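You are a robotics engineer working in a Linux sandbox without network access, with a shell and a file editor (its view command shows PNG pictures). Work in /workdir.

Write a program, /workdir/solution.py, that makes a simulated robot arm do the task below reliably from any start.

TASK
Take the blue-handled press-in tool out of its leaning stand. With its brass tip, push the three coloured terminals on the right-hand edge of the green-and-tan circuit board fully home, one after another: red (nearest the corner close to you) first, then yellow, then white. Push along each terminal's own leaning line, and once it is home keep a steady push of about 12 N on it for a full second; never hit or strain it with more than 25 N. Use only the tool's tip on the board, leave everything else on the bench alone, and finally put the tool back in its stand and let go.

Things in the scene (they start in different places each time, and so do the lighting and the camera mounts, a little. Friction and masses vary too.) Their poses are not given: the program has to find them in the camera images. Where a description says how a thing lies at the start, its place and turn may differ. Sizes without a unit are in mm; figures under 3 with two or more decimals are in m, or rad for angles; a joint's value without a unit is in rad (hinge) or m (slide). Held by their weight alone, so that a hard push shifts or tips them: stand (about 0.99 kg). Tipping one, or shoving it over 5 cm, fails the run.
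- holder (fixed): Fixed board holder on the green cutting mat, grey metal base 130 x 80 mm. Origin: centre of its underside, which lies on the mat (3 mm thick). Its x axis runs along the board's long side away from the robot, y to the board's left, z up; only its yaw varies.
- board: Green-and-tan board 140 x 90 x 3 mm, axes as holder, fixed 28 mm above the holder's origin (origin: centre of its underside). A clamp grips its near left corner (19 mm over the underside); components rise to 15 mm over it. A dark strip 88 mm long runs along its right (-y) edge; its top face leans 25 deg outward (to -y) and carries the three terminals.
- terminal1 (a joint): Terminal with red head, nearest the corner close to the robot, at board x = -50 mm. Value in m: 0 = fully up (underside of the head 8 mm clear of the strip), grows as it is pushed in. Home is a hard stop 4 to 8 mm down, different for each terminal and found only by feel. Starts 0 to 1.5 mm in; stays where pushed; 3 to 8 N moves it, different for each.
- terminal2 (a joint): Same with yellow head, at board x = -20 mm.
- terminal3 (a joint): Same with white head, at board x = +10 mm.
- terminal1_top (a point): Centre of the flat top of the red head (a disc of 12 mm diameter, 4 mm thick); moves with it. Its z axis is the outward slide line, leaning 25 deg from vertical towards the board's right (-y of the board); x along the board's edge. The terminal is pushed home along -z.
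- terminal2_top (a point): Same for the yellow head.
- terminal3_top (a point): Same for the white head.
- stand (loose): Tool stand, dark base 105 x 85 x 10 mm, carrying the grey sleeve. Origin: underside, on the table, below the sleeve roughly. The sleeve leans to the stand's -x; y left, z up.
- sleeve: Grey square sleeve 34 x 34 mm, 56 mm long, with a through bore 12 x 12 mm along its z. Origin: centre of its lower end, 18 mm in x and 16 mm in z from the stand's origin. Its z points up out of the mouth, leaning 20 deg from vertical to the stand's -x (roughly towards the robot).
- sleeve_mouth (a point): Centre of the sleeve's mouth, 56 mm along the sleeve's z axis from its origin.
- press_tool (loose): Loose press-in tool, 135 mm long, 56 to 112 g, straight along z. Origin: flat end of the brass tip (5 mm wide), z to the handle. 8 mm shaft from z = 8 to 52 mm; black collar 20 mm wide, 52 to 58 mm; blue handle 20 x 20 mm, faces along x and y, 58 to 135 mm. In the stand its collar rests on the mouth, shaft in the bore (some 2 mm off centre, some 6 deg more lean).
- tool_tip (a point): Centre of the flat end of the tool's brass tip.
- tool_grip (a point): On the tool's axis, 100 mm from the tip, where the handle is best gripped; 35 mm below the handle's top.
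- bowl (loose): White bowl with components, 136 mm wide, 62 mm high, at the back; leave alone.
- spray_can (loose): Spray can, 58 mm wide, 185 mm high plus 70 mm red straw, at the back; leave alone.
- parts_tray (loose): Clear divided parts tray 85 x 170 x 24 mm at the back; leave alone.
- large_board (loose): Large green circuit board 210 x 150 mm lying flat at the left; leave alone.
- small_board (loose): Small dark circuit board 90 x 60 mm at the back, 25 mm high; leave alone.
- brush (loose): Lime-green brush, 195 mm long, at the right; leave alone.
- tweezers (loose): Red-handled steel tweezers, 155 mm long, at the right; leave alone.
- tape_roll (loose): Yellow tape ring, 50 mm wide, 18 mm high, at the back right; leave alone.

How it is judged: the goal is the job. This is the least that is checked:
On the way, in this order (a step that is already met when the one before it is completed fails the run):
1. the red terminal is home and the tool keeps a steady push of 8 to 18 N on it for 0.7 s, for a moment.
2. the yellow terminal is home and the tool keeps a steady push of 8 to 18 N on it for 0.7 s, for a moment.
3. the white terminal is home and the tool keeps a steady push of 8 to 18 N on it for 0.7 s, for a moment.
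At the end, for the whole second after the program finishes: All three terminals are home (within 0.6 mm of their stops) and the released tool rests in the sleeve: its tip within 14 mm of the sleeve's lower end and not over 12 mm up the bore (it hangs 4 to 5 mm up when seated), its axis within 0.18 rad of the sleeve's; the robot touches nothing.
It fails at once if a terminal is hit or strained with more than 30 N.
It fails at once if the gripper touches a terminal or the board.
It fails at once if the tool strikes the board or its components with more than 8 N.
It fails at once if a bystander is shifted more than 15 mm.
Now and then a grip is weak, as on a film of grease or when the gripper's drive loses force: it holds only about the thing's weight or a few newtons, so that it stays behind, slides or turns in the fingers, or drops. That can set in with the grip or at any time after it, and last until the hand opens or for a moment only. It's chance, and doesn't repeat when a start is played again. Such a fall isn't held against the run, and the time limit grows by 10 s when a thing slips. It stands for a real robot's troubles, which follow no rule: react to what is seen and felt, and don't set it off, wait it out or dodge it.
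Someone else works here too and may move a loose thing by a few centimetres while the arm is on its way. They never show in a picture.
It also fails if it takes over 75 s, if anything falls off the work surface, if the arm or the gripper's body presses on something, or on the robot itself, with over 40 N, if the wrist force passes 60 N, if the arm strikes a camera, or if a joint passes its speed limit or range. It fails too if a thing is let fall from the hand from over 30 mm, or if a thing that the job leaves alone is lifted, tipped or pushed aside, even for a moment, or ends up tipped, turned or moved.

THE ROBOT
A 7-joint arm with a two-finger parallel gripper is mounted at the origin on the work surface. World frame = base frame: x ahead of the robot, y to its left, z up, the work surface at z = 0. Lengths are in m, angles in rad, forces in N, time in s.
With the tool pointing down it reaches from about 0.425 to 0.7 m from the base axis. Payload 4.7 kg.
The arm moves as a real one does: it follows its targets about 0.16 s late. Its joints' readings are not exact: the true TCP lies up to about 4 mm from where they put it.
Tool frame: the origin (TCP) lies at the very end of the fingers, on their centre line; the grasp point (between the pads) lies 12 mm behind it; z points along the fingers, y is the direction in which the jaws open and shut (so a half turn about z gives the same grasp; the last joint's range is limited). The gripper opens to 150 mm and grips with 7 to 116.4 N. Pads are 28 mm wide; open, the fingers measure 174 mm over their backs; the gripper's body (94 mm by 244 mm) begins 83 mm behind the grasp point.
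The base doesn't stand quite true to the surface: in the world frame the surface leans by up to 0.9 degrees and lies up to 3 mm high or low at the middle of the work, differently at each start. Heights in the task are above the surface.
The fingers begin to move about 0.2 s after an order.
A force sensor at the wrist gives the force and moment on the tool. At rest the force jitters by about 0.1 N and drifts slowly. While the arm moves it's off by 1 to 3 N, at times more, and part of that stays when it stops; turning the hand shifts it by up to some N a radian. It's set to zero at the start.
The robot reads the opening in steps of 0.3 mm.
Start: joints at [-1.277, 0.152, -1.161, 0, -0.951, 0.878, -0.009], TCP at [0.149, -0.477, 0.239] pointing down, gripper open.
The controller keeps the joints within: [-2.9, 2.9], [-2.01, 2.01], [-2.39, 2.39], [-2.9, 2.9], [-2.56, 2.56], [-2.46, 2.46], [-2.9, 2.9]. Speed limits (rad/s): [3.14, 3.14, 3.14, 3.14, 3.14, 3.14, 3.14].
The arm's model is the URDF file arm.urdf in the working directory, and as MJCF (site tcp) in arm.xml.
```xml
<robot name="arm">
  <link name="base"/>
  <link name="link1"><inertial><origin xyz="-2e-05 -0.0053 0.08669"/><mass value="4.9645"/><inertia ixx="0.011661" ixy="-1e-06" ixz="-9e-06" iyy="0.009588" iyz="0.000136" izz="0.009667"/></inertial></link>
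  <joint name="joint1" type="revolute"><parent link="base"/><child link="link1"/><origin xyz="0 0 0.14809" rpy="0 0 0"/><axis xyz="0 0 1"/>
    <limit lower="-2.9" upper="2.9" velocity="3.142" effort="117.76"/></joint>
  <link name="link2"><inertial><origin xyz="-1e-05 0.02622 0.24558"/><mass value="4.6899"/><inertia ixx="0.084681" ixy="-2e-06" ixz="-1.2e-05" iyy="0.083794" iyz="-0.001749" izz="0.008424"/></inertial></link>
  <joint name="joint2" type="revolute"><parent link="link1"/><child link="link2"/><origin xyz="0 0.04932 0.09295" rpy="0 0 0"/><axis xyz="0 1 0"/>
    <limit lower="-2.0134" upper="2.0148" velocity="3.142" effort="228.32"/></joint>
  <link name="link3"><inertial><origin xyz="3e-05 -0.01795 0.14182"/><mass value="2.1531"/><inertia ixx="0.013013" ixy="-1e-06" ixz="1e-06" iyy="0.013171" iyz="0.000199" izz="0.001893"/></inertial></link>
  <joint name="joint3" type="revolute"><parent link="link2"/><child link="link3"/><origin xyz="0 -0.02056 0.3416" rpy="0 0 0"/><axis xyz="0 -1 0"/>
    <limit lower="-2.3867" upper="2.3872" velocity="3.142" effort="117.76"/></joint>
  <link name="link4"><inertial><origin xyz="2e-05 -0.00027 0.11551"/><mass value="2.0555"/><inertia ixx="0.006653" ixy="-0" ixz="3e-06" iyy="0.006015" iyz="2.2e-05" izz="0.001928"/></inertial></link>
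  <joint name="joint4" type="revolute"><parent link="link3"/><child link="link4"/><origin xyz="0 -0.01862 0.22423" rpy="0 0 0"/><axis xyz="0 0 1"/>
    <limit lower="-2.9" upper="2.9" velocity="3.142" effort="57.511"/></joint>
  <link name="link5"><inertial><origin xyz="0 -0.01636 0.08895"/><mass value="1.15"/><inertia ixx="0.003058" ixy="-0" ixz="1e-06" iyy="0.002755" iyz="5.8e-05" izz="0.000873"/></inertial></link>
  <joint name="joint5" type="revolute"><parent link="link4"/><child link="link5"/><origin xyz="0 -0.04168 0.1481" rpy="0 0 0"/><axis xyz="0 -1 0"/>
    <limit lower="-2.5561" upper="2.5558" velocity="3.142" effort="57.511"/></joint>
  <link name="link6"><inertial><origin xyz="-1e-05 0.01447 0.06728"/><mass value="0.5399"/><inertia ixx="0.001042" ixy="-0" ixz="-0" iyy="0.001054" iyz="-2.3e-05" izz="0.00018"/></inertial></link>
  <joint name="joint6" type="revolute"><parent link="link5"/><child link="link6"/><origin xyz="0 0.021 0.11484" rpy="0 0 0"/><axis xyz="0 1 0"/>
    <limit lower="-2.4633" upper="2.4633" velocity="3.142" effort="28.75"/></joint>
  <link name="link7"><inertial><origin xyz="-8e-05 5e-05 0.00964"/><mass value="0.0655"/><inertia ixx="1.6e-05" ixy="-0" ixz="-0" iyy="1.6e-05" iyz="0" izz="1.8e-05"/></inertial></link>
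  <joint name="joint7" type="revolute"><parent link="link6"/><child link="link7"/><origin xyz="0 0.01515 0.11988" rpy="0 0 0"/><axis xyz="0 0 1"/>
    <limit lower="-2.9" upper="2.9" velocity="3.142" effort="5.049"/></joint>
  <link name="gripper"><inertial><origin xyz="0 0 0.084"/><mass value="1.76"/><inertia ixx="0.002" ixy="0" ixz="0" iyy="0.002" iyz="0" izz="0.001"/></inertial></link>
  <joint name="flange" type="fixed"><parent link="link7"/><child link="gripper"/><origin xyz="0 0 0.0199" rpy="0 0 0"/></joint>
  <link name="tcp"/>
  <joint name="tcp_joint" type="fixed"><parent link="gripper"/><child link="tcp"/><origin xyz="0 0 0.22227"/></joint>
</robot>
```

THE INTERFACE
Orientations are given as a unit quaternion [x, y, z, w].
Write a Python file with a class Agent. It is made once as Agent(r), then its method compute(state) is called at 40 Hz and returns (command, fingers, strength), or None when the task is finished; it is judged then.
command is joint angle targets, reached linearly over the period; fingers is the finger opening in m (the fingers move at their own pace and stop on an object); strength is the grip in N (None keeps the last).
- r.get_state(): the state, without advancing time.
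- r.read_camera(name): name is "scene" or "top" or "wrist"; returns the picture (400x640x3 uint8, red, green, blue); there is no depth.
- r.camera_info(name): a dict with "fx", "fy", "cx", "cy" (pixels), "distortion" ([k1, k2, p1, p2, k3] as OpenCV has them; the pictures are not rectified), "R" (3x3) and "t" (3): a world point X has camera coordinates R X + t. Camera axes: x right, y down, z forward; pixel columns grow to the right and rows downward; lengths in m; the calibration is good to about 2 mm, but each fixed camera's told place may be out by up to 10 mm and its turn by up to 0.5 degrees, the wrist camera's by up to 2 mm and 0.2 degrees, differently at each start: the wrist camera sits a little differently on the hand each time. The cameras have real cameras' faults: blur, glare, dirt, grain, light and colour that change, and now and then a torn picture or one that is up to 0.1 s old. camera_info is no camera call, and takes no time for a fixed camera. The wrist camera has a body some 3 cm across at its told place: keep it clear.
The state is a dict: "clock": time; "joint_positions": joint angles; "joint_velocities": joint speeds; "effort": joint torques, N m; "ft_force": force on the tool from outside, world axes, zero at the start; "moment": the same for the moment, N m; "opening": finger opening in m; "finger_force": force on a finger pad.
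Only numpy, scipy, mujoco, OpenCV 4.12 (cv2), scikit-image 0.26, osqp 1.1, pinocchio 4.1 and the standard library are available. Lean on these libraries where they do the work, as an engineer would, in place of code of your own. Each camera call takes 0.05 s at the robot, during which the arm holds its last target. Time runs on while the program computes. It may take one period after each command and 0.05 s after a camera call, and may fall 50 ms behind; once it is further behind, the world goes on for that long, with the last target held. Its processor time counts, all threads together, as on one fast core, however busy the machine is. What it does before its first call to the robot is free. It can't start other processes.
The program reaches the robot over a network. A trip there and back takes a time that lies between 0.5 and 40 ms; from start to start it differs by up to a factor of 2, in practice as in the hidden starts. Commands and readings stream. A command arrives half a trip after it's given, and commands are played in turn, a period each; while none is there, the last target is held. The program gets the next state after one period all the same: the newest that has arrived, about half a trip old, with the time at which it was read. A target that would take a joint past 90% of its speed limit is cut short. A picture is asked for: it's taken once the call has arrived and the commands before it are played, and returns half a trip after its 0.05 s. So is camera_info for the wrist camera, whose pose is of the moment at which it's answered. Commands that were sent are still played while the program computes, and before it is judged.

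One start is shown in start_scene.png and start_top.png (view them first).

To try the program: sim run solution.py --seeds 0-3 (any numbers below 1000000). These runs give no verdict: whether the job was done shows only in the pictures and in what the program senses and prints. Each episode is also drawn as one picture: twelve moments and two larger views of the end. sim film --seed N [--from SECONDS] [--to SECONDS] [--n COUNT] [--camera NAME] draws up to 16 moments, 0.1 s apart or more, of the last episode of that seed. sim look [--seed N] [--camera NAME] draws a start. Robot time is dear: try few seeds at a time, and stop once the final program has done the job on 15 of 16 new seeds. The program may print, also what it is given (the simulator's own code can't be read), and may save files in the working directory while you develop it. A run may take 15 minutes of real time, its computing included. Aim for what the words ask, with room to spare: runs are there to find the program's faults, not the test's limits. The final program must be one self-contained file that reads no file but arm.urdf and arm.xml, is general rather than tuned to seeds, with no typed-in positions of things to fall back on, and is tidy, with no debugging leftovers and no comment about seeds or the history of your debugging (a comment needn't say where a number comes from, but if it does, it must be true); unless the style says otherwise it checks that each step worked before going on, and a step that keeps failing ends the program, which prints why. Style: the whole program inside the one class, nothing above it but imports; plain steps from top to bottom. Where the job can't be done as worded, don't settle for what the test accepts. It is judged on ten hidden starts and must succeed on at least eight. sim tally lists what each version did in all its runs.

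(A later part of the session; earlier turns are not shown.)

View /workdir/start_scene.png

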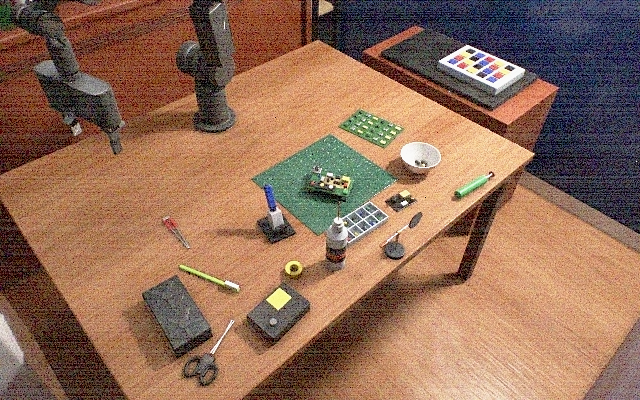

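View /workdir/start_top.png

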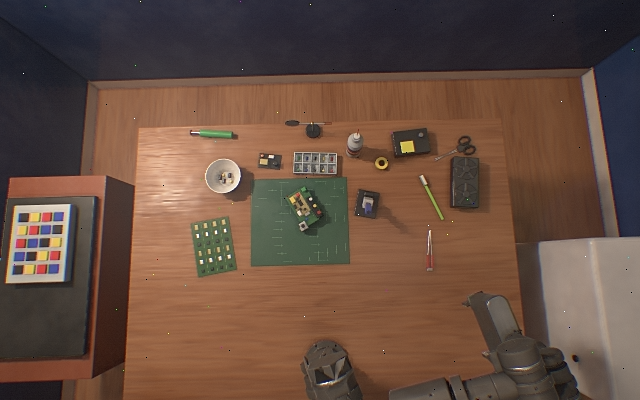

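```bash
cd /workdir; rm dev/run_60118.pkl dev/run_66960.pkl dev/run_77927.pkl; cat > solution.py <<'E'
import itertools
from types import SimpleNamespace

import cv2
import mujoco
import numpy as np
from numpy.linalg import inv, norm
from scipy import ndimage
from scipy.optimize import least_squares
from scipy.spatial.transform import Rotation


class Agent:
    """Takes the press-in tool, pushes the three terminals home and puts the tool back.

    A bracket on the hand hides what is straight below the fingers from the wrist camera, so the
    tool is gripped at a slant that brings its tip into view beside whatever it is aimed at.
    Poses are 4x4 matrices. Steps are generators that yield once per control period.
    """

    PERIOD = 0.025
    TRIES = 4
    OPEN, FIRM, LIGHT = 0.10, 100.0, 7.0    # finger opening; grip forces
    SLANT = np.radians(45)                  # between the fingers and the tool
    LEAN = np.radians(25)                   # of the terminals
    PUSH, HOLD = 12.0, 1.3                  # force and time on a terminal that is home
    MOUTH = 0.056                           # length of the sleeve
    BRACKET_ROW = 150                       # last picture row that is clear of the bracket
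    NAMES = ("red", "yellow", "white")

    def __init__(self, r):
        cv2.setNumThreads(1)
        self.model = mujoco.MjModel.from_xml_path("arm.xml")
        self.data = mujoco.MjData(self.model)

        # The sleeve, and the tool at rest in it, in the stand's frame.
        self.sleeve = self.pose((0.018, 0, 0.016), (0, -np.radians(20), 0))
        self.seated = self.sleeve @ self.pose((0.002, 0, 0.005), (0, -0.09, 0))

        # A part is a convex shape and the shade that it has more of than its surroundings.
        self.base_part = (self.box(0.105, 0.085, 0, 0.01, 0.001) + (0.01, 0, 0), "neutral")
        self.sleeve_part = (self.place(self.sleeve, self.box(0.034, 0.034, 0, self.MOUTH)), None)
        self.rim_part = (self.place(self.sleeve, self.box(0.034, 0.034, self.MOUTH, self.MOUTH)), None)
        self.bore_part = (self.place(self.sleeve, self.box(0.012, 0.012, self.MOUTH, self.MOUTH)), None)
        self.handle_part = (self.box(0.02, 0.02, 0.06, 0.135, 0.002), "blue")
        self.shaft_part = (self.cylinder(0.008, 0.004, 0.052), "brass")
        self.head_part = (self.cylinder(0.012, -0.004, 0), "warm")

        self.stand = None           # the stand's pose
        self.board = None           # a point near the middle of the board
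        self.terminals = []         # per terminal: pose of its top, and how far it has been pushed
        self.pressed = 0            # how many terminals are done
        self.held = None            # the tool's pose in the hand
        self.slipped = False        # whether the tool has moved in the present grip

        self.r = r
        self.state = r.get_state()
        self.q = np.array(self.state["joint_positions"])
        self.parked = self.hand()
        self.opening, self.grip = self.OPEN, self.FIRM
        self.steps = self.job()

    def compute(self, state):
        self.state = state
        try:
            next(self.steps)
        except StopIteration:
            return None
        except RuntimeError as reason:
            self.say(f"giving up: {reason}")
            return None
        return self.q.copy(), self.opening, self.grip

    def say(self, text):
        print(f"{self.state['clock']:5.1f} s  {text}")

    # ------------------------------------------------------------------ the job

    def job(self):
        """One round does the job. After a slip or a drop the next round takes a new grip."""
        overview = self.look("top")
        self.board = self.spot_board(overview)
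        yield from self.find_stand(self.spot_handle(overview, 0.11))
        in_stand = True
        for _ in range(self.TRIES):
            yield from self.take_from_stand() if in_stand else self.take_from_bench()
            if self.grip_is_sound() and self.pressed < 3:
                yield from self.press_terminals()
            if self.holding():
                yield from self.return_tool()
            in_stand, seated = yield from self.inspect_stand()
            if seated and self.pressed == 3:
                self.say("done: three terminals home, tool seated in its stand")
                return
        raise RuntimeError("the tool keeps slipping or will not seat")

    def find_stand(self, near):
        for _ in range(self.TRIES):
            views = yield from self.look_from_both_sides(near, 0.2)
            self.stand = self.spot_stand(views[1], near)
            self.stand, quality = self.fit_stand(views, (0.01, 0.01, 0.01, 0.003, 0.003, 0.1))
            if quality > 0.65 and abs(self.stand[2, 3]) < 0.015:
                return
            near = self.place(self.stand @ self.seated, (0, 0, 0.1))
        raise RuntimeError("cannot find the stand")

    def track_stand(self, view):
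        """Finds the stand anew, as it may have been moved. Returns how far, or infinity if unseen."""
        before = self.stand
        afresh = self.spot_stand(view, before[:3, 3])
        afresh[2, 3] = before[2, 3]
        fits = []
        for guess in (before, afresh):
            self.stand = guess
            fits.append(self.fit_stand([view], (0.01, 0.01, 0, 0, 0, 0.1)))
        found, quality = fits[1] if fits[1][1] > fits[0][1] + 0.05 else fits[0]
        if quality < 0.55:
            self.stand = afresh
            return np.inf
        self.stand = found
        return norm(found[:3, 3] - before[:3, 3])

    def take_from_stand(self):
        grasp = self.grasp(self.SLANT)
        for _ in range(self.TRIES):
            yield from self.move(self.above_handle())
            if self.track_stand((yield from self.steady_look())) > 0.005:
                continue
            arrived = yield from self.move(self.stand @ self.seated @ inv(grasp), 0.8, stop_at=7)
            if arrived and self.track_stand((yield from self.steady_look())) < 0.004:
                break
        else:
            raise RuntimeError("cannot line the fingers up with the handle")
        yield from self.close_on(self.stand @ self.seated, grasp)
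        if not self.grip_is_sound():
            self.say("no firm grip on the handle")
            yield from self.let_go()
            return
        yield from self.carry(self.stand @ self.sleeve @ self.up(self.MOUTH + 0.045), 1.4)
        self.check_grip((yield from self.steady_look()), tolerance=7)

    def take_from_bench(self):
        """Picks up a tool that has fallen."""
        self.say("the tool has fallen")
        yield from self.move(self.up(max(0, 0.24 - self.hand()[2, 3])) @ self.hand())
        yield from self.swing(self.parked)
        views = yield from self.look_from_both_sides(self.spot_handle(self.look("top"), 0.02), 0.16)
        tool = self.fit_fallen_tool(views)
        tool, grasp = self.plan_pick(tool)
        hand = tool @ inv(grasp)
        self.opening = 0.04
        yield from self.swing(self.up(0.12) @ hand)
        yield from self.move(self.up(0.01) @ hand, 1.0, stop_at=8)
        yield from self.move(hand, 0.8, stop_at=4)
        yield from self.settle()
        yield from self.close_on(tool, grasp)
        yield from self.move(self.up(0.15) @ hand, 1.2)
        self.check_grip((yield from self.steady_look()), tolerance=7)

    def plan_pick(self, tool):
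        """Chooses a grasp that is in reach and keeps the hand off the bench, board and stand."""
        fingers = np.mgrid[-0.014:0.014:3j, -0.034:0.034:7j, -0.095:0:11j].reshape(3, -1).T
        body = np.mgrid[-0.047:0.047:7j, -0.122:0.122:17j, -0.18:-0.095:6j].reshape(3, -1).T
        if self.terminals:
            board = (self.terminals[1].top @ self.pose(turn=(0, self.LEAN, 0)) @ self.pose((0.042, -0.02, 0)),
                     (0.052, 0.076, 0.004))
        else:
            board = (self.pose(self.board), (0.085, 0.075, 0.02))
        stand = [(self.stand @ self.pose((0.01, 0, 0)), (0.057, 0.047, 0.014)),
                 (self.stand @ self.pose((0.015, 0, 0)), (0.04, 0.022, 0.08))]
        for twist, slant, height in itertools.product((0, 0.3, -0.3), (55, 65, 75), (0.1, 0.115, 0.085)):
            turned = tool @ self.pose((0, 0, height), (twist, 0, 0)) @ self.up(-height)
            hand = turned @ inv(self.grasp(np.radians(slant), height))
            hand[2, 3] += max(0, self.place(tool, self.handle_part[0])[:, 2].min() + 0.002 - self.place(hand, fingers)[:, 2].min())
            points = self.place(hand, np.vstack([fingers, body]))
            hits = 0
            for frame, (length, width, top) in [board] + stand:
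                x, y, z = self.place(inv(frame), points).T
                hits += np.sum((abs(x) < length) & (abs(y) < width) & (z < top))
            if not hits and self.reach(hand) is not None:
                return turned, inv(hand) @ turned
        raise RuntimeError("the fallen tool lies where the hand cannot take it safely")

    def find_terminals(self):
        row_parts = [(self.head_part[0] + (0, y, 0), "warm") for y in (0.03, 0, -0.03)]
        spread = (0.005, 0.005, 0.005, 0.02, 0, 0.05)
        row = self.leaning(self.board + (0, 0, 0.015), np.arctan2(self.board[1], self.board[0]))
        row = row @ self.pose((-0.04, 0.02, 0.015))
        for _ in range(self.TRIES):
            yield from self.swing(self.up(0.07) @ row @ self.pose((-0.005, -0.07, 0)) @ inv(self.held))
            far = yield from self.steady_look()
            self.check_grip(far)
            if not self.grip_is_sound():
                return
            row, _ = self.fit([far], row_parts, self.spot_row(far), spread)
            yield from self.carry(self.up(0.05) @ row @ self.pose((0, 0.09, 0)))
            near = yield from self.steady_look()
            self.check_grip(near)
            row, quality = self.fit([far, near], row_parts, row, spread)
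            if quality > 0.6 and abs(row[2, 3] - 0.052) < 0.015:
                for y in (0.03, 0, -0.03):
                    top, _ = self.fit([far, near], [self.head_part], row @ self.pose((0, y, 0)), (0, 0, 0.001, 0, 0, 0))
                    self.terminals.append(SimpleNamespace(top=top, travel=0.0, tries=0))
                return
        raise RuntimeError("cannot find the terminals")

    def press_terminals(self):
        """Presses the terminals that are left, until all are home or the grip fails."""
        if self.terminals:
            yield from self.swing(self.terminals[self.pressed].top @ self.up(0.075) @ inv(self.held))
        else:
            yield from self.find_terminals()
        pushed = False
        while self.pressed < 3 and self.grip_is_sound():
            terminal = self.terminals[self.pressed]
            terminal.tries += 1
            if terminal.tries > self.TRIES + 1:
                raise RuntimeError(f"cannot push the {self.NAMES[self.pressed]} terminal home")
            yield from self.carry(terminal.top @ self.up(0.02))
            view = yield from self.steady_look()
            self.check_grip(view, pushed=pushed)
            spread = (0.0002, 0.002, 0.005, 0, 0, 0) if terminal.travel else (0.002, 0.002, 0, 0, 0, 0)
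            top, quality = self.fit([view], [self.head_part], terminal.top, spread)
            pushed = quality > 0.6 and self.grip_is_sound()
            if pushed:
                terminal.top = top
                self.pressed += yield from self.press(terminal, view.eye)
                yield from self.carry(self.hand_at(self.q) @ self.held @ self.up(0.03))
        yield from self.move(self.up(0.06) @ self.hand_at(self.q))

    def press(self, terminal, eye):
        """Pushes one terminal along its line. Returns whether it was held at home."""
        line = terminal.top
        zero = yield from self.rest_force()

        # Come down to a light touch.
        height = 0.02
        tip, force = self.feel(line, zero)
        while force[2] < (1.3 if tip[2] < 0.006 else 3) and tip[2] > -0.005 and height > -0.012:
            height -= self.PERIOD * np.clip(4 * (height - 0.001), 0.006, 0.03)
            yield from self.aim(line, (0, 0, height))
            tip, force = self.feel(line, zero)
        touch = tip[2]
        if abs(touch) >= 0.005:
            self.say("the tip did not meet the head where it was seen")
            return False

        # The camera is least sure of distance, so an early or late touch shifts the heads along its line of sight.
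        sight = self.place(inv(line), eye)
        for other in self.terminals:
            other.top = other.top @ self.pose(sight * touch / sight[2])
        if abs(touch) > 0.0027:
            return False

        # Take up the play in the base joint, or the push would skid the tip off the sloping head.
        height, play, start = touch - 0.0007, 0.0, self.state["joint_positions"][0]
        while play < 0.022 and self.state["joint_positions"][0] < start + 0.0012:
            play += 0.02 * self.PERIOD
            yield from self.aim(line, (0, 0, height), play)
        play -= 0.004

        # Push until the force is steady and the head has stopped.
        steady = []
        for _ in range(round(8 / self.PERIOD)):
            height -= self.PERIOD * np.clip(0.001 * (self.PUSH - force[2]), -0.008, 0.008)
            play += self.PERIOD * 5 * max(0, -tip[0] - 0.001)
            yield from self.aim(line, (0, 0, height), play)
            tip, force = self.feel(line, zero)
            steady = steady + [(tip[2], force[2])] if abs(force[2] - self.PUSH) < 1.5 else []
            held = np.array(steady[-round(self.HOLD / self.PERIOD):])
            home = len(steady) * self.PERIOD >= self.HOLD and np.ptp(held[:, 0]) < 0.0005
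            if home or touch - tip[2] > 0.0105 or norm(tip[:2]) > 0.005 or force[2] > 20 or not self.holding():
                break
        terminal.travel += touch - tip[2]
        if not home or terminal.travel < 0.0015:
            self.say(f"the push on the {self.NAMES[self.pressed]} terminal did not end at a stop")
            return False
        self.say(f"{self.NAMES[self.pressed]} terminal home after {1000 * (touch - tip[2]):.1f} mm, "
                 f"held at {held[:, 1].mean():.1f} N")
        return True

    def return_tool(self):
        above = self.stand @ self.pose((0.01, 0, 0.06)) @ self.sleeve @ self.up(self.MOUTH)
        yield from self.swing(above @ inv(self.grasp(self.SLANT)))
        probes = iter((0.005, -0.01, 0.015, -0.02, 0.025, -0.03))
        lined_up = False
        for _ in range(2 * self.TRIES):
            view = yield from self.steady_look()
            shift = self.check_grip(view)
            if not self.holding():
                return
            shift += self.track_stand(view)
            bore = self.stand @ self.sleeve
            if lined_up and shift < 0.004:
                if (yield from self.insert(bore)):
                    yield from self.let_go()
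                    return
                self.say("the tip met the sleeve's rim")
                self.measure_on_rim((yield from self.steady_look()), bore, next(probes, 0))
                yield from self.carry(self.hand() @ self.held @ self.up(0.012))
                gap = 0.01
            else:
                gap = 0.03 if self.slipped or np.isinf(shift) else 0.012
            yield from self.carry(bore @ self.up(self.MOUTH + gap))
            lined_up = True
        raise RuntimeError("cannot get the tool into the sleeve")

    def insert(self, bore):
        """Lowers the tool until it is stopped, giving way sideways. Returns whether it is in the bore."""
        zero = yield from self.rest_force()
        tip, force = self.feel(bore, zero)
        target = np.array([0, 0, tip[2]])
        doubt = 0.01 if self.slipped else 0
        inside = False
        while target[2] > -0.002 - doubt and force[2] < (4 if inside else 1.1 if self.slipped else 2):
            if inside and self.slipped:
                self.grip = self.LIGHT      # lets the bore turn the tool straight in the fingers
            target[:2] += self.PERIOD * 0.003 * (force[:2] - np.clip(force[:2], -1, 1))
            target[2] -= self.PERIOD * (0.035 if 0.012 + doubt < target[2] < 0.04 - doubt else 0.014)
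            yield from self.aim(bore, target)
            tip, felt = self.feel(bore, zero)
            force = (force + felt) / 2
            inside = tip[2] < self.MOUTH - 0.012 - doubt
        yield from self.aim(bore, (*target[:2], tip[2]))
        return inside

    def measure_on_rim(self, view, bore, probe):
        """With the tip on the sleeve's rim, learns where it is in the hand. A hidden tip is guessed `probe` aside."""
        tool = view.hand @ self.held
        tip = self.place(inv(bore), tool[:3, 3]) + (probe, 0, 0)
        tip[2] = self.MOUTH
        pixel = self.sight_tip(view)
        if pixel is not None:
            tip[:2] = least_squares(lambda xy: self.project(view, self.place(bore, (xy[0] + 0.002, xy[1], self.MOUTH))) - pixel,
                                    tip[:2]).x
        x, y, z = self.place(inv(tool) @ bore, tip)
        self.held = self.held @ self.pose((x, y, z), (0, -x / 0.1, 0))

    def inspect_stand(self):
        """Backs the open hand away. Returns whether the tool is in the sleeve, and whether it is fully seated."""
        self.held, self.opening = None, self.OPEN
        if norm(self.hand()[:2, 3] - self.stand[:2, 3]) > 0.13:
            return False, False
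        yield from self.move(self.above_handle())
        view = yield from self.steady_look()
        self.track_stand(view)
        fits = [self.fit([view], [self.handle_part], self.stand @ self.seated @ self.up(rise),
                         (0.0003, 0.001, 0.01, 0.03, 0.01, 0.1)) for rise in (0, 0.014, 0.028)]
        tool, quality = max(fits, key=lambda fit: fit[1])
        in_stand = quality > 0.55
        return in_stand, in_stand and (inv(self.stand @ self.sleeve) @ tool)[2, 3] < 0.012

    # ------------------------------------------------------------------ the grip

    def grasp(self, slant, height=0.1):
        """The tool's pose in a hand that holds it `height` from its tip, with the tip swung towards the camera."""
        return self.pose((0, 0, -0.012), (0, np.pi - slant, 0)) @ self.up(-height)

    def above_handle(self):
        return self.stand @ self.seated @ self.pose((0.02, 0, 0.065)) @ inv(self.grasp(self.SLANT))

    def close_on(self, tool, grasp):
        self.opening, self.grip = 0.0, self.FIRM
        for _ in range(round(1.2 / self.PERIOD)):
            yield
            if self.state["finger_force"] > 0.8 * self.FIRM:
                break
        yield from self.wait(0.15)
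        self.held, self.slipped = grasp.copy(), False
        self.held[:3, 3] = self.place(inv(self.hand()), tool[:3, 3]) * (1, 0, 1)

    def let_go(self):
        self.held, self.opening, self.grip = None, self.OPEN, self.FIRM
        for _ in range(round(2 / self.PERIOD)):
            yield
            if self.state["opening"] > 0.06:
                return
        raise RuntimeError("the fingers do not open")

    def holding(self):
        return self.held is not None and 0.012 < self.state["opening"] < 0.03

    def grip_is_sound(self):
        return self.holding() and not self.slipped and self.state["finger_force"] > 0.3 * self.FIRM

    def check_grip(self, view, tolerance=4, pushed=False):
        """Corrects the tool's pose in the hand by where its tip shows. Returns how far the tip was out.

        More than `tolerance` pixels is a slip. A push slides the tool along its axis; its own weight
        slides it out, or swings it towards the bracket until it hangs plumb.
        """
        if not self.holding():
            return 0.0
        before = self.held

        def moved(change):
            return before @ self.up(0.1) @ self.pose(change[:3], (0, change[3], 0)) @ self.up(-0.1)

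        def tip_pixel(held):
            return self.project(view, self.place(view.hand @ held, (0.002, 0, 0)))

        pixel, expected = self.sight_tip(view), tip_pixel(before)
        if pixel is None:
            slip = expected[1] < self.BRACKET_ROW - 15
            if slip:
                self.held = self.pose((0, before[1, 3], 0)) @ self.grasp(self.SLANT - self.LEAN, 0.11)
        else:
            slip = abs(pixel[1] - expected[1]) > tolerance
            swung = pixel[1] > expected[1] and not pushed
            spread = np.array([0.001, 0.002, 0.02 if slip and not swung else 0.001, 0.2 if slip and swung else 0.015])
            x = least_squares(lambda x: np.r_[2 * (tip_pixel(moved(x * spread)) - pixel), x], np.zeros(4)).x
            self.held = moved(x * spread)
        if slip:
            self.slipped = True
            self.say("the tool has slipped in the fingers")
        return norm(self.held[:3, 3] - before[:3, 3])

    # ------------------------------------------------------------------ moving and feeling

    def hand_at(self, q):
        self.data.qpos[:] = q
        mujoco.mj_kinematics(self.model, self.data)
        hand = self.pose(self.data.site("tcp").xpos)
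        hand[:3, :3] = self.data.site("tcp").xmat.reshape(3, 3)
        return hand

    def hand(self):
        return self.hand_at(self.state["joint_positions"])

    def joints_for(self, hand, rounds=4):
        """Inverse kinematics from the present target. The spare joint keeps the arm near an easy posture."""
        posture = np.array([0, 0.3, -1.4, 0, -0.6, 1.1, 0])
        weight = np.array([0.01, 0.01, 1, 0.1, 1, 1, 0.01])
        q, jacobian = self.q, np.zeros((6, 7))
        for _ in range(rounds):
            error = np.concatenate(self.gap(self.hand_at(q), hand))
            mujoco.mj_comPos(self.model, self.data)
            mujoco.mj_jacSite(self.model, self.data, jacobian[:3], jacobian[3:], self.data.site("tcp").id)
            system = np.block([[np.diag(2 * weight), jacobian.T], [jacobian, -1e-6 * np.eye(6)]])
            step = np.linalg.solve(system, np.r_[weight * (posture - q), error])[:7]
            q = q + step / max(1, np.abs(step).max() / 0.3)
        return q

    def reach(self, hand):
        """Joint angles that give this hand pose, or None if it is out of reach."""
        q = self.joints_for(hand, 40)
        q[6] = (q[6] + np.pi) % (2 * np.pi) - np.pi
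        in_range = np.all(np.abs(q) < self.model.jnt_range[:, 1] - 0.05)
        return q if in_range and norm(self.gap(self.hand_at(q), hand)[0]) < 0.001 else None

    def ramp(self, seconds):
        u = np.linspace(0, 1, int(seconds / self.PERIOD) + 2)[1:]
        return u ** 3 * (10 - 15 * u + 6 * u ** 2)

    def swing(self, hand):
        """A long move above the bench, straight in the joints."""
        start, end = self.q, self.reach(hand)
        if end is None:
            raise RuntimeError(f"{hand[:3, 3].round(3)} is out of reach")
        for share in self.ramp(0.7 + 0.7 * np.abs(end - start).max()):
            self.q = start + share * (end - start)
            yield

    def move(self, hand, seconds=0, stop_at=25):
        """Moves the hand in a straight line. Returns False if a force of `stop_at` halted it."""
        if self.reach(hand) is None:
            raise RuntimeError(f"{hand[:3, 3].round(3)} is out of reach")
        start, zero = self.hand_at(self.q), self.state["ft_force"]
        shift, turn = self.gap(start, hand)
        for share in self.ramp(max(seconds, 2.5 * norm(shift) ** 0.5, 1.25 * norm(turn) ** 0.5)):
            between = self.pose(turn=share * turn) @ start
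            between[:3, 3] = start[:3, 3] + share * shift
            self.q = self.joints_for(between)
            yield
            if norm(self.state["ft_force"] - zero) > stop_at:
                self.q = np.array(self.state["joint_positions"])
                return False
        return True

    def carry(self, tool, seconds=0):
        if not (yield from self.move(tool @ inv(self.held), seconds)):
            raise RuntimeError("the tool ran into something")

    def aim(self, line, tip, play=0.0):
        """Commands, for one period, the tool parallel to `line` with its tip at `tip` in that frame."""
        self.q = self.joints_for(line @ self.pose(tip) @ inv(self.held))
        self.q[0] += play
        yield

    def feel(self, line, zero):
        """The tip's position and the force on it, in the frame `line`."""
        return (inv(line) @ self.hand() @ self.held)[:3, 3], (self.state["ft_force"] - zero) @ line[:3, :3]

    def rest_force(self):
        readings = []
        for _ in range(6):
            yield
            readings.append(self.state["ft_force"])
        return np.mean(readings, axis=0)

    def wait(self, seconds):
        for _ in range(round(seconds / self.PERIOD)):
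            yield

    def settle(self):
        trail = []
        while len(trail) < 8 or (len(trail) < 40 and np.ptp(trail[-5:], axis=0).max() > 0.0005):
            yield
            trail.append(self.hand()[:3, 3])

    # ------------------------------------------------------------------ pictures

    def look(self, camera):
        """The median of three frames, which removes a torn one and some of the grain."""
        first = self.r.read_camera(camera)
        info = self.r.camera_info(camera)
        self.state = self.r.get_state()
        second, third = self.r.read_camera(camera), self.r.read_camera(camera)
        return self.view_of(np.clip(first, np.minimum(second, third), np.maximum(second, third)), info, camera)

    def view_of(self, picture, info, camera):
        lens = np.array([[info["fx"], 0, info["cx"]], [0, info["fy"], info["cy"]], [0, 0, 1]])
        rgb = cv2.undistort(picture, lens, np.array(info["distortion"])).astype(np.float32)
        clear = np.zeros(rgb.shape[:2], np.uint8)
        clear[5:-5, 8:-8] = 1
        if camera == "wrist":
            clear[self.BRACKET_ROW:, 228:376] = clear[215:] = 0
        rotation, shift = np.array(info["R"]), np.array(info["t"])
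        return SimpleNamespace(rgb=cv2.GaussianBlur(rgb, (0, 0), 0.7), clear=clear, hand=self.hand(),
                               matrix=lens @ np.c_[rotation, shift], eye=-rotation.T @ shift)

    def steady_look(self):
        yield from self.settle()
        return self.look("wrist")

    def look_from_both_sides(self, point, height):
        heading = np.arctan2(point[1], point[0]) / 2
        views = []
        for side in (-0.09, 0.09):
            yield from self.swing(self.pose((*point[:2], height), (0, 0, heading)) @ self.pose((-0.05, side, 0), (0, np.pi + 0.15, 0)))
            views.append((yield from self.steady_look()))
        return views

    @staticmethod
    def project(view, points):
        image = points @ view.matrix[:, :3].T + view.matrix[:, 3]
        return image[..., :2] / image[..., 2:]

    @staticmethod
    def sample(image, pixels):
        return cv2.remap(image, pixels.astype(np.float32), None, cv2.INTER_LINEAR)

    @staticmethod
    def shade(rgb, name):
        r, g, b = np.moveaxis(rgb, -1, 0)
        if name == "blue":
            return b - (r + g) / 2
        if name == "neutral":
            return np.minimum(r, b) - np.maximum(r, g)
        if name == "brass":
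            return 1000 * (np.minimum(r, g) - b) / (r + g + b + 30)
        return r

    def plan_view(self, view, centre, half, step):
        """The picture laid out on a level grid round `centre`: colours, which cells are seen, and their places."""
        x, y = np.meshgrid(np.arange(-half[0], half[0], step), np.arange(-half[1], half[1], step))
        points = np.dstack([x, y, 0 * x]) + centre
        pixels = self.project(view, points)
        return self.sample(view.rgb, pixels), self.sample(view.clear, pixels), points.reshape(-1, 3)

    # ------------------------------------------------------------------ rough searches

    def spot_handle(self, view, height):
        """The bluest handle-sized patch within the arm's reach."""
        rgb, clear, points = self.plan_view(view, (0.5, 0, height), (0.22, 0.45), 0.002)
        r, g, b = cv2.split(cv2.GaussianBlur(rgb, (0, 0), 2))
        blue = clear * np.maximum(b - np.maximum(r, g), 0) / (r + g + b + 60)
        return points[cv2.GaussianBlur(blue, (0, 0), 5).argmax()]

    def spot_board(self, view):
        """The tan patch on the green mat."""
        rgb, _, points = self.plan_view(view, (0.54, 0, 0.035), (0.24, 0.45), 0.002)
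        r, g, b = cv2.split(cv2.GaussianBlur(rgb, (0, 0), 1.5))
        greens, _ = cv2.findContours(np.uint8(g > 1.08 * r), cv2.RETR_EXTERNAL, cv2.CHAIN_APPROX_SIMPLE)
        mat = cv2.fillConvexPoly(np.zeros_like(r), cv2.convexHull(max(greens, key=cv2.contourArea)), 1)
        tan = cv2.erode(mat, np.ones((7, 7))) * np.maximum(r - b, 0) * (g > 0.8 * r)
        return points[cv2.GaussianBlur(tan, (0, 0), 12).argmax()]

    def spot_stand(self, view, near):
        """The colourless rectangle of the base's size."""
        rgb, clear, points = self.plan_view(view, (*near[:2], 0.008), (0.16, 0.16), 0.002)
        neutral = np.clip(1 + 5 * self.shade(rgb, "neutral") / (rgb.mean(2) + 20), -1, 1) * clear
        x, y = np.meshgrid(*[np.arange(-45, 46) * 0.002] * 2)
        found = []
        for yaw in np.arctan2(near[1], near[0]) + np.arange(-0.8, 1.2, 0.05):
            outside = np.maximum(abs(x * np.cos(yaw) + y * np.sin(yaw)) - 0.0525,
                                 abs(y * np.cos(yaw) - x * np.sin(yaw)) - 0.0425)
            kernel = -np.sign(outside) * (abs(outside) < 0.012)
            score = cv2.filter2D(neutral, -1, kernel / np.abs(kernel).sum(), borderType=cv2.BORDER_CONSTANT)
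            found.append((score.max(), score.argmax(), yaw))
        _, index, yaw = max(found)
        return self.pose(points[index], (0, 0, yaw)) @ self.pose((-0.01, 0, -0.008))

    def spot_row(self, view):
        """A red, a yellow and a white spot 30 mm apart with dark between. Returns the middle one's pose."""
        rgb, clear, points = self.plan_view(view, (*self.board[:2], 0.05), (0.11, 0.11), 0.001)
        r, g, b = cv2.split(cv2.GaussianBlur(rgb, (0, 0), 2))
        disc = cv2.getStructuringElement(cv2.MORPH_ELLIPSE, (19, 19))
        spots = [clear * cv2.morphologyEx(np.maximum(colour, 0), cv2.MORPH_TOPHAT, disc)
                 for colour in (r - np.maximum(g, b), np.minimum(r, g) - b, np.minimum(r, b))]

        def along(image, mm, yaw):
            return cv2.warpAffine(image, np.array([[1, 0, -mm * np.cos(yaw)], [0, 1, -mm * np.sin(yaw)]]), r.shape)

        found = []
        for yaw in np.arange(-1.4, 1.4, 0.04):
            gaps = np.maximum(along(r, -15, yaw), along(r, 15, yaw))
            score = np.prod([np.clip(along(r, mm, yaw) - gaps, 0, along(spot, mm, yaw))
                             for spot, mm in zip(spots, (-30, 0, 30))], axis=0)
            found.append((score.max(), score.argmax(), yaw))
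        _, index, yaw = max(found)
        return self.leaning(points[index], yaw) @ self.up(0.002)

    def sight_tip(self, view):
        """The pixel at the end of the brass shaft that rises from behind the bracket, or None."""
        left = round(self.project(view, self.place(view.hand, self.held[:3, 3]))[0]) - 16
        brass = cv2.blur(self.shade(view.rgb[:self.BRACKET_ROW + 1, left:left + 33], "brass"), (3, 1))
        middle, sides = brass[:, 10:-10], np.maximum(brass[:, :-20], brass[:, 20:])
        stripes, count = ndimage.label(ndimage.binary_opening(middle - sides > 12, np.ones((7, 3))))
        if not count:
            return None
        lowest = 1 + np.argmax([rows.stop for rows, _ in ndimage.find_objects(stripes)])
        rows, columns = np.nonzero(stripes == lowest)
        below = self.shade(view.rgb[rows.max():self.BRACKET_ROW, left + 16], "blue")
        if len(below) > 20 and np.median(below[12:]) < 20:
            return None     # a shaft reaches down to the bracket or to its handle
        stem = brass[rows.min():rows.max() + 1][-25:].mean(0)
        column = np.average(np.arange(33), weights=np.maximum(stem - (stem.max() + max(stem[0], stem[-1])) / 2, 0) + 1e-9)
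        middle, sides = (image[:, np.clip(round(column) - 10, 0, 12)] for image in (middle, sides))
        row = rows.max() - 3
        while row > 1 and middle[row] > (np.median(middle[row:rows.max()][:15]) + sides[row]) / 2:
            row -= 1
        return np.array([left + column, row + 0.5])

    # ------------------------------------------------------------------ fitting shapes to pictures

    def fit_stand(self, views, spread):
        parts = [self.rim_part, self.sleeve_part, self.base_part]
        if self.held is None:
            handle = self.place(self.stand @ self.seated, self.box(0.024, 0.024, 0.052, 0.137))
            return self.fit(views, parts, self.stand, spread, [handle])
        return self.fit(views, [self.bore_part] + parts, self.stand, spread)

    def fit_fallen_tool(self, views):
        ends = []
        for view in views:
            r, g, b = cv2.split(view.rgb)
            blobs, _ = cv2.findContours(view.clear * (b > 1.2 * np.maximum(r, g)), cv2.RETR_EXTERNAL, cv2.CHAIN_APPROX_NONE)
            if not blobs:
                raise RuntimeError("cannot see the fallen tool")
            centre, axes, variance = cv2.PCACompute2(max(blobs, key=cv2.contourArea)[:, 0].astype(float), None)
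            half = axes[0] * variance[0] ** 0.5
            if ends and half @ (ends[0][1] - ends[0][0]) < 0:
                half = -half
            ends.append(centre + [-half, half])
        points = cv2.triangulatePoints(views[0].matrix, views[1].matrix, ends[0].T, ends[1].T)
        first, second = (points[:3] / points[3]).T
        fits = []
        for axis in (second - first, first - second):
            turn, _ = Rotation.align_vectors([axis, (0, 0, 1)], [(0, 0, 1), (1, 0, 0)], weights=[np.inf, 1])
            guess = self.pose((first + second) / 2, turn.as_rotvec()) @ self.up(-0.098)
            fits.append(self.fit(views, [self.handle_part, self.shaft_part], guess, (0.02, 0.02, 0.01, 0.2, 0.2, 0)))
        tool, quality = max(fits, key=lambda fit: fit[1])
        if quality < 0.5:
            raise RuntimeError("cannot make out how the fallen tool lies")
        return tool

    def fit(self, views, parts, guess, spread, hiders=()):
        """Moves a body until its parts' outlines lie on edges in the views.

        `spread` is how far the guess may be out along and about its own axes. Each part hides the
        ones after it. Returns the pose and the share of the outline that found its edge.
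        """
        spread = np.r_[spread, [0.5] * len(parts)]      # blur shrinks or swells each part by some pixels

        def posed(x):
            return guess @ self.pose(*(x * spread)[:6].reshape(2, 3))

        def misses(x):
            pose, swell = posed(x), (x * spread)[6:]
            return np.concatenate([((self.project(e.view, self.place(pose, e.outline)) - e.pixels) * e.normals).sum(1) + swell[k]
                                   for k, e in edges])

        x = np.zeros_like(spread)
        for search in (8, 5, 3, 3):
            pose = posed(x)
            shapes = [self.place(pose, points) for points, _ in parts]
            edges = [(k, self.edges(view, pose, part, [*hiders, *shapes[:k]], search))
                     for view in views for k, part in enumerate(parts)]
            strong = np.concatenate([e.strong for _, e in edges])
            for _ in range(2):
                weight = strong / np.hypot(1, misses(x) * 3 / search)
                x = least_squares(lambda x: np.r_[weight * misses(x), x], x, method="lm", max_nfev=25).x
        return posed(x), np.sum(strong & (np.abs(misses(x)) < 1.2)) / max(len(strong), 20)

    def edges(self, view, pose, part, hiders, search):
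        """For points on the visible outline of a part, the best edge within `search` pixels across it."""
        points, shade = part
        corners = self.project(view, self.place(pose, points))
        ring = cv2.convexHull(corners.astype(np.float32), returnPoints=False).ravel()
        ring = np.r_[ring, ring[0]]
        sides = np.diff(corners[ring], axis=0)
        ends = np.r_[0, np.cumsum(norm(sides, axis=1))]
        stops = np.arange(0.5, ends[-1], max(1.5, ends[-1] / 120))
        outline = np.column_stack([np.interp(stops, ends, axis) for axis in points[ring].T])
        normals = sides[np.searchsorted(ends, stops) - 1, ::-1] * (1, -1)
        normals /= norm(normals, axis=1, keepdims=True)
        pixels = self.project(view, self.place(pose, outline))

        if self.holding():
            hiders = hiders + [self.place(view.hand @ self.held, self.cylinder(0.009, 0, 0.052))]
        clear = view.clear.copy()
        for hider in hiders:
            hidden = cv2.convexHull(np.round(self.project(view, hider)).astype(np.int32))
            cv2.polylines(cv2.fillConvexPoly(clear, hidden, 0), [hidden], True, 0, 5)
        shown = self.sample(clear, pixels[None])[0] > 0

        offsets = np.arange(-search - 1, search + 1.1, 0.5)
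        across = self.sample(view.rgb, pixels[:, None] + offsets[:, None] * normals[:, None])
        inner, outer, offsets = across[:, :-2], across[:, 2:], offsets[1:-1]
        step = self.shade(inner, shade) - self.shade(outer, shade) if shade else norm(inner - outer, axis=2) / 2
        best = 1 + (step * np.exp(-0.5 * (offsets / search) ** 2))[:, 1:-1].argmax(1)
        before, peak, after = (step[np.arange(len(best)), best + k] for k in (-1, 0, 1))
        offset = offsets[best] + np.clip(0.25 * (after - before) / np.maximum(2 * peak - before - after, 1e-3), -0.5, 0.5)
        return SimpleNamespace(view=view, outline=outline[shown], normals=normals[shown], strong=peak[shown] > 3,
                               pixels=(pixels + offset[:, None] * normals)[shown])

    # ------------------------------------------------------------------ geometry

    @staticmethod
    def pose(position=(0, 0, 0), turn=(0, 0, 0)):
        matrix = np.eye(4)
        matrix[:3, :3] = cv2.Rodrigues(np.array(turn, float))[0]
        matrix[:3, 3] = position
        return matrix

    def up(self, distance):
        return self.pose((0, 0, distance))

    def leaning(self, position, board_yaw):
        """A frame with z up a terminal's line and x up the slope of its head, towards the board's middle."""
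        return self.pose(position, (0, 0, board_yaw + np.pi / 2)) @ self.pose(turn=(0, -self.LEAN, 0))

    @staticmethod
    def place(pose, points):
        return np.asarray(points) @ pose[:3, :3].T + pose[:3, 3]

    @staticmethod
    def gap(start, goal):
        return goal[:3, 3] - start[:3, 3], Rotation.from_matrix(goal[:3, :3] @ start[:3, :3].T).as_rotvec()

    @staticmethod
    def box(length, width, bottom, top, bevel=0.0):
        signs = np.array(list(itertools.product((-1, 1), repeat=3)))
        half = np.array([length, width, top - bottom]) / 2
        corners = np.vstack([signs * (half - bevel * (1 - axis)) for axis in np.eye(3)])
        return np.unique(corners + (0, 0, (bottom + top) / 2), axis=0)

    @staticmethod
    def cylinder(diameter, bottom, top):
        angles = np.linspace(0, 2 * np.pi, 24, endpoint=False)
        return np.array([(diameter / 2 * np.cos(a), diameter / 2 * np.sin(a), z) for a in angles for z in (bottom, top)])
E
cat > dev/hook.py <<'E'

import pickle, os, traceback, sys
np.set_printoptions(precision=1, suppress=True, linewidth=200)
_A = Agent
class Agent(_A):
    def __init__(self, r):
        self.LOG=[]; self.PICS=[]; self.tag=''
        super().__init__(r)
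        self.ID='%05d'%int(abs(r.camera_info('top')['t'][1])*1e7%1e5)
    def where(self):
        g=self.steps; n=[]
        while g is not None and hasattr(g,'gi_code'): n.append(g.gi_code.co_name); g=g.gi_yieldfrom
        if 'press' in n: return 'press%d'%self.pressed
        if 'insert' in n: return 'in'
        return n[1] if len(n)>1 else ''
    def view_of(self, picture, info, camera):
        self.PICS.append(dict(im=picture,info=info,name=camera,st=dict(self.state),tag=self.tag,held=self.held,stand=self.stand))
        return super().view_of(picture, info, camera)
    def fit(self,views,parts,guess,spread,hiders=()):
        T,q=super().fit(views,parts,guess,spread,hiders)
        f=sys._getframe(1)
        if f.f_code.co_name=='fit_stand': f=f.f_back
        self.NOTE.append('%.1f %s q%.2f d%s at %s'%(self.state['clock'],f.f_code.co_name,q,self.place(inv(guess),T[:3,3])*1e3,T[:3,3]*1e3))
        return T,q
    NOTE=[]
    def sight_tip(self,view):
        p=super().sight_tip(view)
        self.NOTE.append('%.1f tip %s exp %s'%(self.state['clock'],p,self.project(view,self.place(view.hand@self.held,(.002,0,0)))))
        return p
    def feel(self,line,zero):
        t,f=super().feel(line,zero); self.TR.append(np.r_[t*1e3,f]); return t,f
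    def press(self,*a):
        self.TR=[]; t=self.state['clock']; ok=yield from super().press(*a); T=np.array(self.TR); c=T[T[:,5]>1.3]
        if len(c): print('   press %.1fs touch %.1f x %.1f..%.1f y %.1f..%.1f Fmax %.1f end'%(self.state['clock']-t,c[0,2],c[:,0].min(),c[:,0].max(),c[:,1].min(),c[:,1].max(),T[:,5].max()),T[-1])
        if SNAP: self.look('wrist')
        return ok
    def insert(self,*a):
        self.TR=[]; ok=yield from super().insert(*a); T=np.array(self.TR)
        print('   insert',ok,'side max %.1f'%norm(T[:,3:5],axis=1).max(),'axial in top 25mm %.1f'%T[T[:,2]>40,5].max(),'end',T[-1]); return ok
    def compute(self, state):
        try: out=super().compute(state)
        except Exception: print(traceback.format_exc()); out=None
        if out is not None: self.tag=self.where(); out=self.meddle(out)
        self.LOG.append((dict(state),self.q.copy(),self.tag))
        if out is None:
            pickle.dump((self.LOG,self.PICS[:70]),open(f'dev/run_{self.ID}.pkl','wb')); print('saved',self.ID)
            open(f'dev/run_{self.ID}.txt','w').write('\n'.join(self.NOTE)+'\n')
        return out
    def meddle(self,out): return out
SNAP=True
E
cat > dev/off.py <<'E'
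import sys,pickle,glob,numpy as np,cv2
sys.path.insert(0,'.')
from solution import Agent
from numpy.linalg import inv,norm
np.set_printoptions(precision=1,suppress=True,linewidth=200)
class R:
    def get_state(s): return dict(joint_positions=np.array([-1.277, 0.152, -1.161, 0, -0.951, 0.878, -0.009]),clock=0,ft_force=np.zeros(3),opening=.02)
A=Agent(R())
def load(i): return pickle.load(open(f'dev/run_{i}.pkl','rb'))
def view(p):
    A.state=p['st']; A.held=p['held']; return A.view_of(p['im'],p['info'],p['name'])
IDS=[f[8:13] for f in sorted(glob.glob('dev/run_*.pkl'))]
E
cat > dev/t5.py <<'E'
from off import *
for i in IDS:
    log,pics=load(i); o=[]
    for k,p in enumerate(pics):
        if p['held'] is not None and p['name']=='wrist' and p['tag'] not in('press0','press1','press2'):
            t=A.sight_tip(view(p)); o.append('%d:%s'%(k,t))
    v=view(pics[0]); print(i,A.spot_handle(v,.11)*1e3,A.spot_board(v)*1e3,*o)
E
python dev/t5.py
cat > dev/t6.py <<'E'
from off import *
import itertools
G=inv(A.grasp(A.SLANT)); q0=A.q.copy()
def run(g,rec):
    q=A.q
    for _ in g:
        rec.append((np.abs(A.q-q).max()/.025,(A.hand_at(A.q)@A.grasp(A.SLANT))[2,3],A.hand_at(A.q)[2,3])); q=A.q
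for (x,y,yaw),(bx,by,byaw) in zip(itertools.product((.36,.5,.62,.66),(-.13,-.32),(-.4,.35)),itertools.cycle([(.45,-.03,.7),(.62,.2,0),(.45,.2,-.1),(.62,-.03,.7),(.62,.2,.7)])):
    A.q=q0; A.stand=A.pose((x,y,0),(0,0,yaw)); A.held=A.grasp(A.SLANT); r1=[];r2=[]; st=''
    try:
        h=A.place(A.stand@A.seated,(0,0,.1))
        for s in (-.09,.09): st='view'; run(A.swing(A.pose((*h[:2],.2),(0,0,np.arctan2(h[1],h[0])/2))@A.pose((-.05,s,0),(0,np.pi+.15,0))),r1)
        st='above';run(A.move(A.above_handle()),r1); st='grasp';run(A.move(A.stand@A.seated@G,.8),r1); qg=A.q
        st='out';run(A.carry(A.stand@A.sleeve@A.up(.101),1.4),r1)
        row=A.leaning((bx,by,.05),byaw)
        st='b1';run(A.swing(A.up(.07)@row@A.pose((0,-.07,0))@G),r2); st='b2';run(A.carry(A.up(.05)@row@A.pose((0,.09,0))),r1)
        run(A.carry(A.up(.06)@row@A.pose((0,-.03,.022))),r1)
        st='ret';run(A.swing(A.stand@A.pose((.01,0,.06))@A.sleeve@A.up(.056)@G),r2)
        st='in';run(A.carry(A.stand@A.sleeve@A.up(.066)),r1);run(A.carry(A.stand@A.sleeve),r1); st='ok'
    except RuntimeError as e: pass
    r1=np.array(r1+[(0,1,1)]);r2=np.array(r2+[(0,1,1)])
    print((x,y,yaw),st,'vmax %.1f %.1f'%(r1[:,0].max(),r2[:,0].max()),'tipz %.3f'%r2[:,1].min(),A.q)
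E
python dev/t6.py
```

```text
08813 [ 372. -216.  110.] [566. 118.  35.] 6:[317.6 113.5] 7:[317.3 110.5] 8:[317.3 111.5] 9:[317.4 109.5] 11:[317.5  87.5] 13:[317.3 110.5] 15:[318.  111.5] 16:[317.5 113.5] 17:None
69899 [ 580. -220.  110.] [488. 174.  35.] 5:[317.7 114.5] 6:[316.9 113.5] 7:[316.7 113.5] 8:[316.7 113.5] 10:[316.9 113.5] 12:[316.8 113.5] 14:[317.4 116.5] 15:[317.1 114.5]
91113 [ 520. -206.  110.] [530. 108.  35.] 6:[316.4 114.5] 7:[316.4 111.5] 8:[316.3 111.5] 9:[316.6 111.5] 11:[316.7  91.5] 13:[316.4 109.5] 15:[316.1 112.5] 16:[316.4 114.5] 17:None
(0.36, -0.13, -0.4) ok vmax 1.1 1.8 tipz 0.103 [-0.4  0.2 -1.5  0.  -0.7  1.2  0. ]
(0.36, -0.13, 0.35) ok vmax 1.4 1.4 tipz 0.111 [-0.2  0.1 -1.6 -0.2 -0.7  1.1 -0.5]
(0.36, -0.32, -0.4) ok vmax 0.9 1.4 tipz 0.111 [-0.7  0.5 -1.2 -0.1 -0.6  1.2 -0.3]
(0.36, -0.32, 0.35) ok vmax 1.2 1.5 tipz 0.110 [-0.5  0.3 -1.4 -0.3 -0.6  1.1 -0.8]
(0.5, -0.13, -0.4) ok vmax 1.2 1.8 tipz 0.105 [-0.3  0.6 -1.1  0.  -0.6  1.3  0.1]
(0.5, -0.13, 0.35) ok vmax 1.2 1.6 tipz 0.111 [-0.1  0.5 -1.1 -0.2 -0.6  1.3 -0.5]
(0.5, -0.32, -0.4) ok vmax 1.4 1.4 tipz 0.110 [-0.5  0.8 -0.7 -0.1 -0.5  1.5 -0.2]
(0.5, -0.32, 0.35) ok vmax 1.2 1.3 tipz 0.111 [-0.4  0.7 -0.9 -0.3 -0.5  1.3 -0.8]
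(0.62, -0.13, -0.4) ok vmax 1.3 1.9 tipz 0.107 [-0.3  1.  -0.5  0.1 -0.5  1.7  0.2]
(0.62, -0.13, 0.35) ok vmax 1.3 1.5 tipz 0.108 [-0.1  0.9 -0.6 -0.2 -0.5  1.5 -0.5]
(0.62, -0.32, -0.4) above vmax 1.1 0.0 tipz 1.000 [-0.4  0.6 -0.8 -0.  -0.5  1.4 -0.1]
(0.62, -0.32, 0.35) ret vmax 1.4 1.2 tipz 0.111 [ 0.4  0.7 -0.6 -0.3 -0.5  1.4 -1.3]
(0.66, -0.13, -0.4) ret vmax 1.3 1.5 tipz 0.111 [ 0.5  0.3 -1.2 -0.3 -0.6  1.2 -1. ]
(0.66, -0.13, 0.35) ret vmax 1.3 1.6 tipz 0.111 [ 0.1  0.4 -1.1 -0.3 -0.4  1.  -2.2]
(0.66, -0.32, -0.4) above vmax 1.2 0.0 tipz 1.000 [-0.3  0.7 -0.6 -0.  -0.5  1.5 -0.1]
(0.66, -0.32, 0.35) above vmax 1.2 0.0 tipz 1.000 [-0.4  0.7 -0.6 -0.  -0.5  1.5 -0.1]
```

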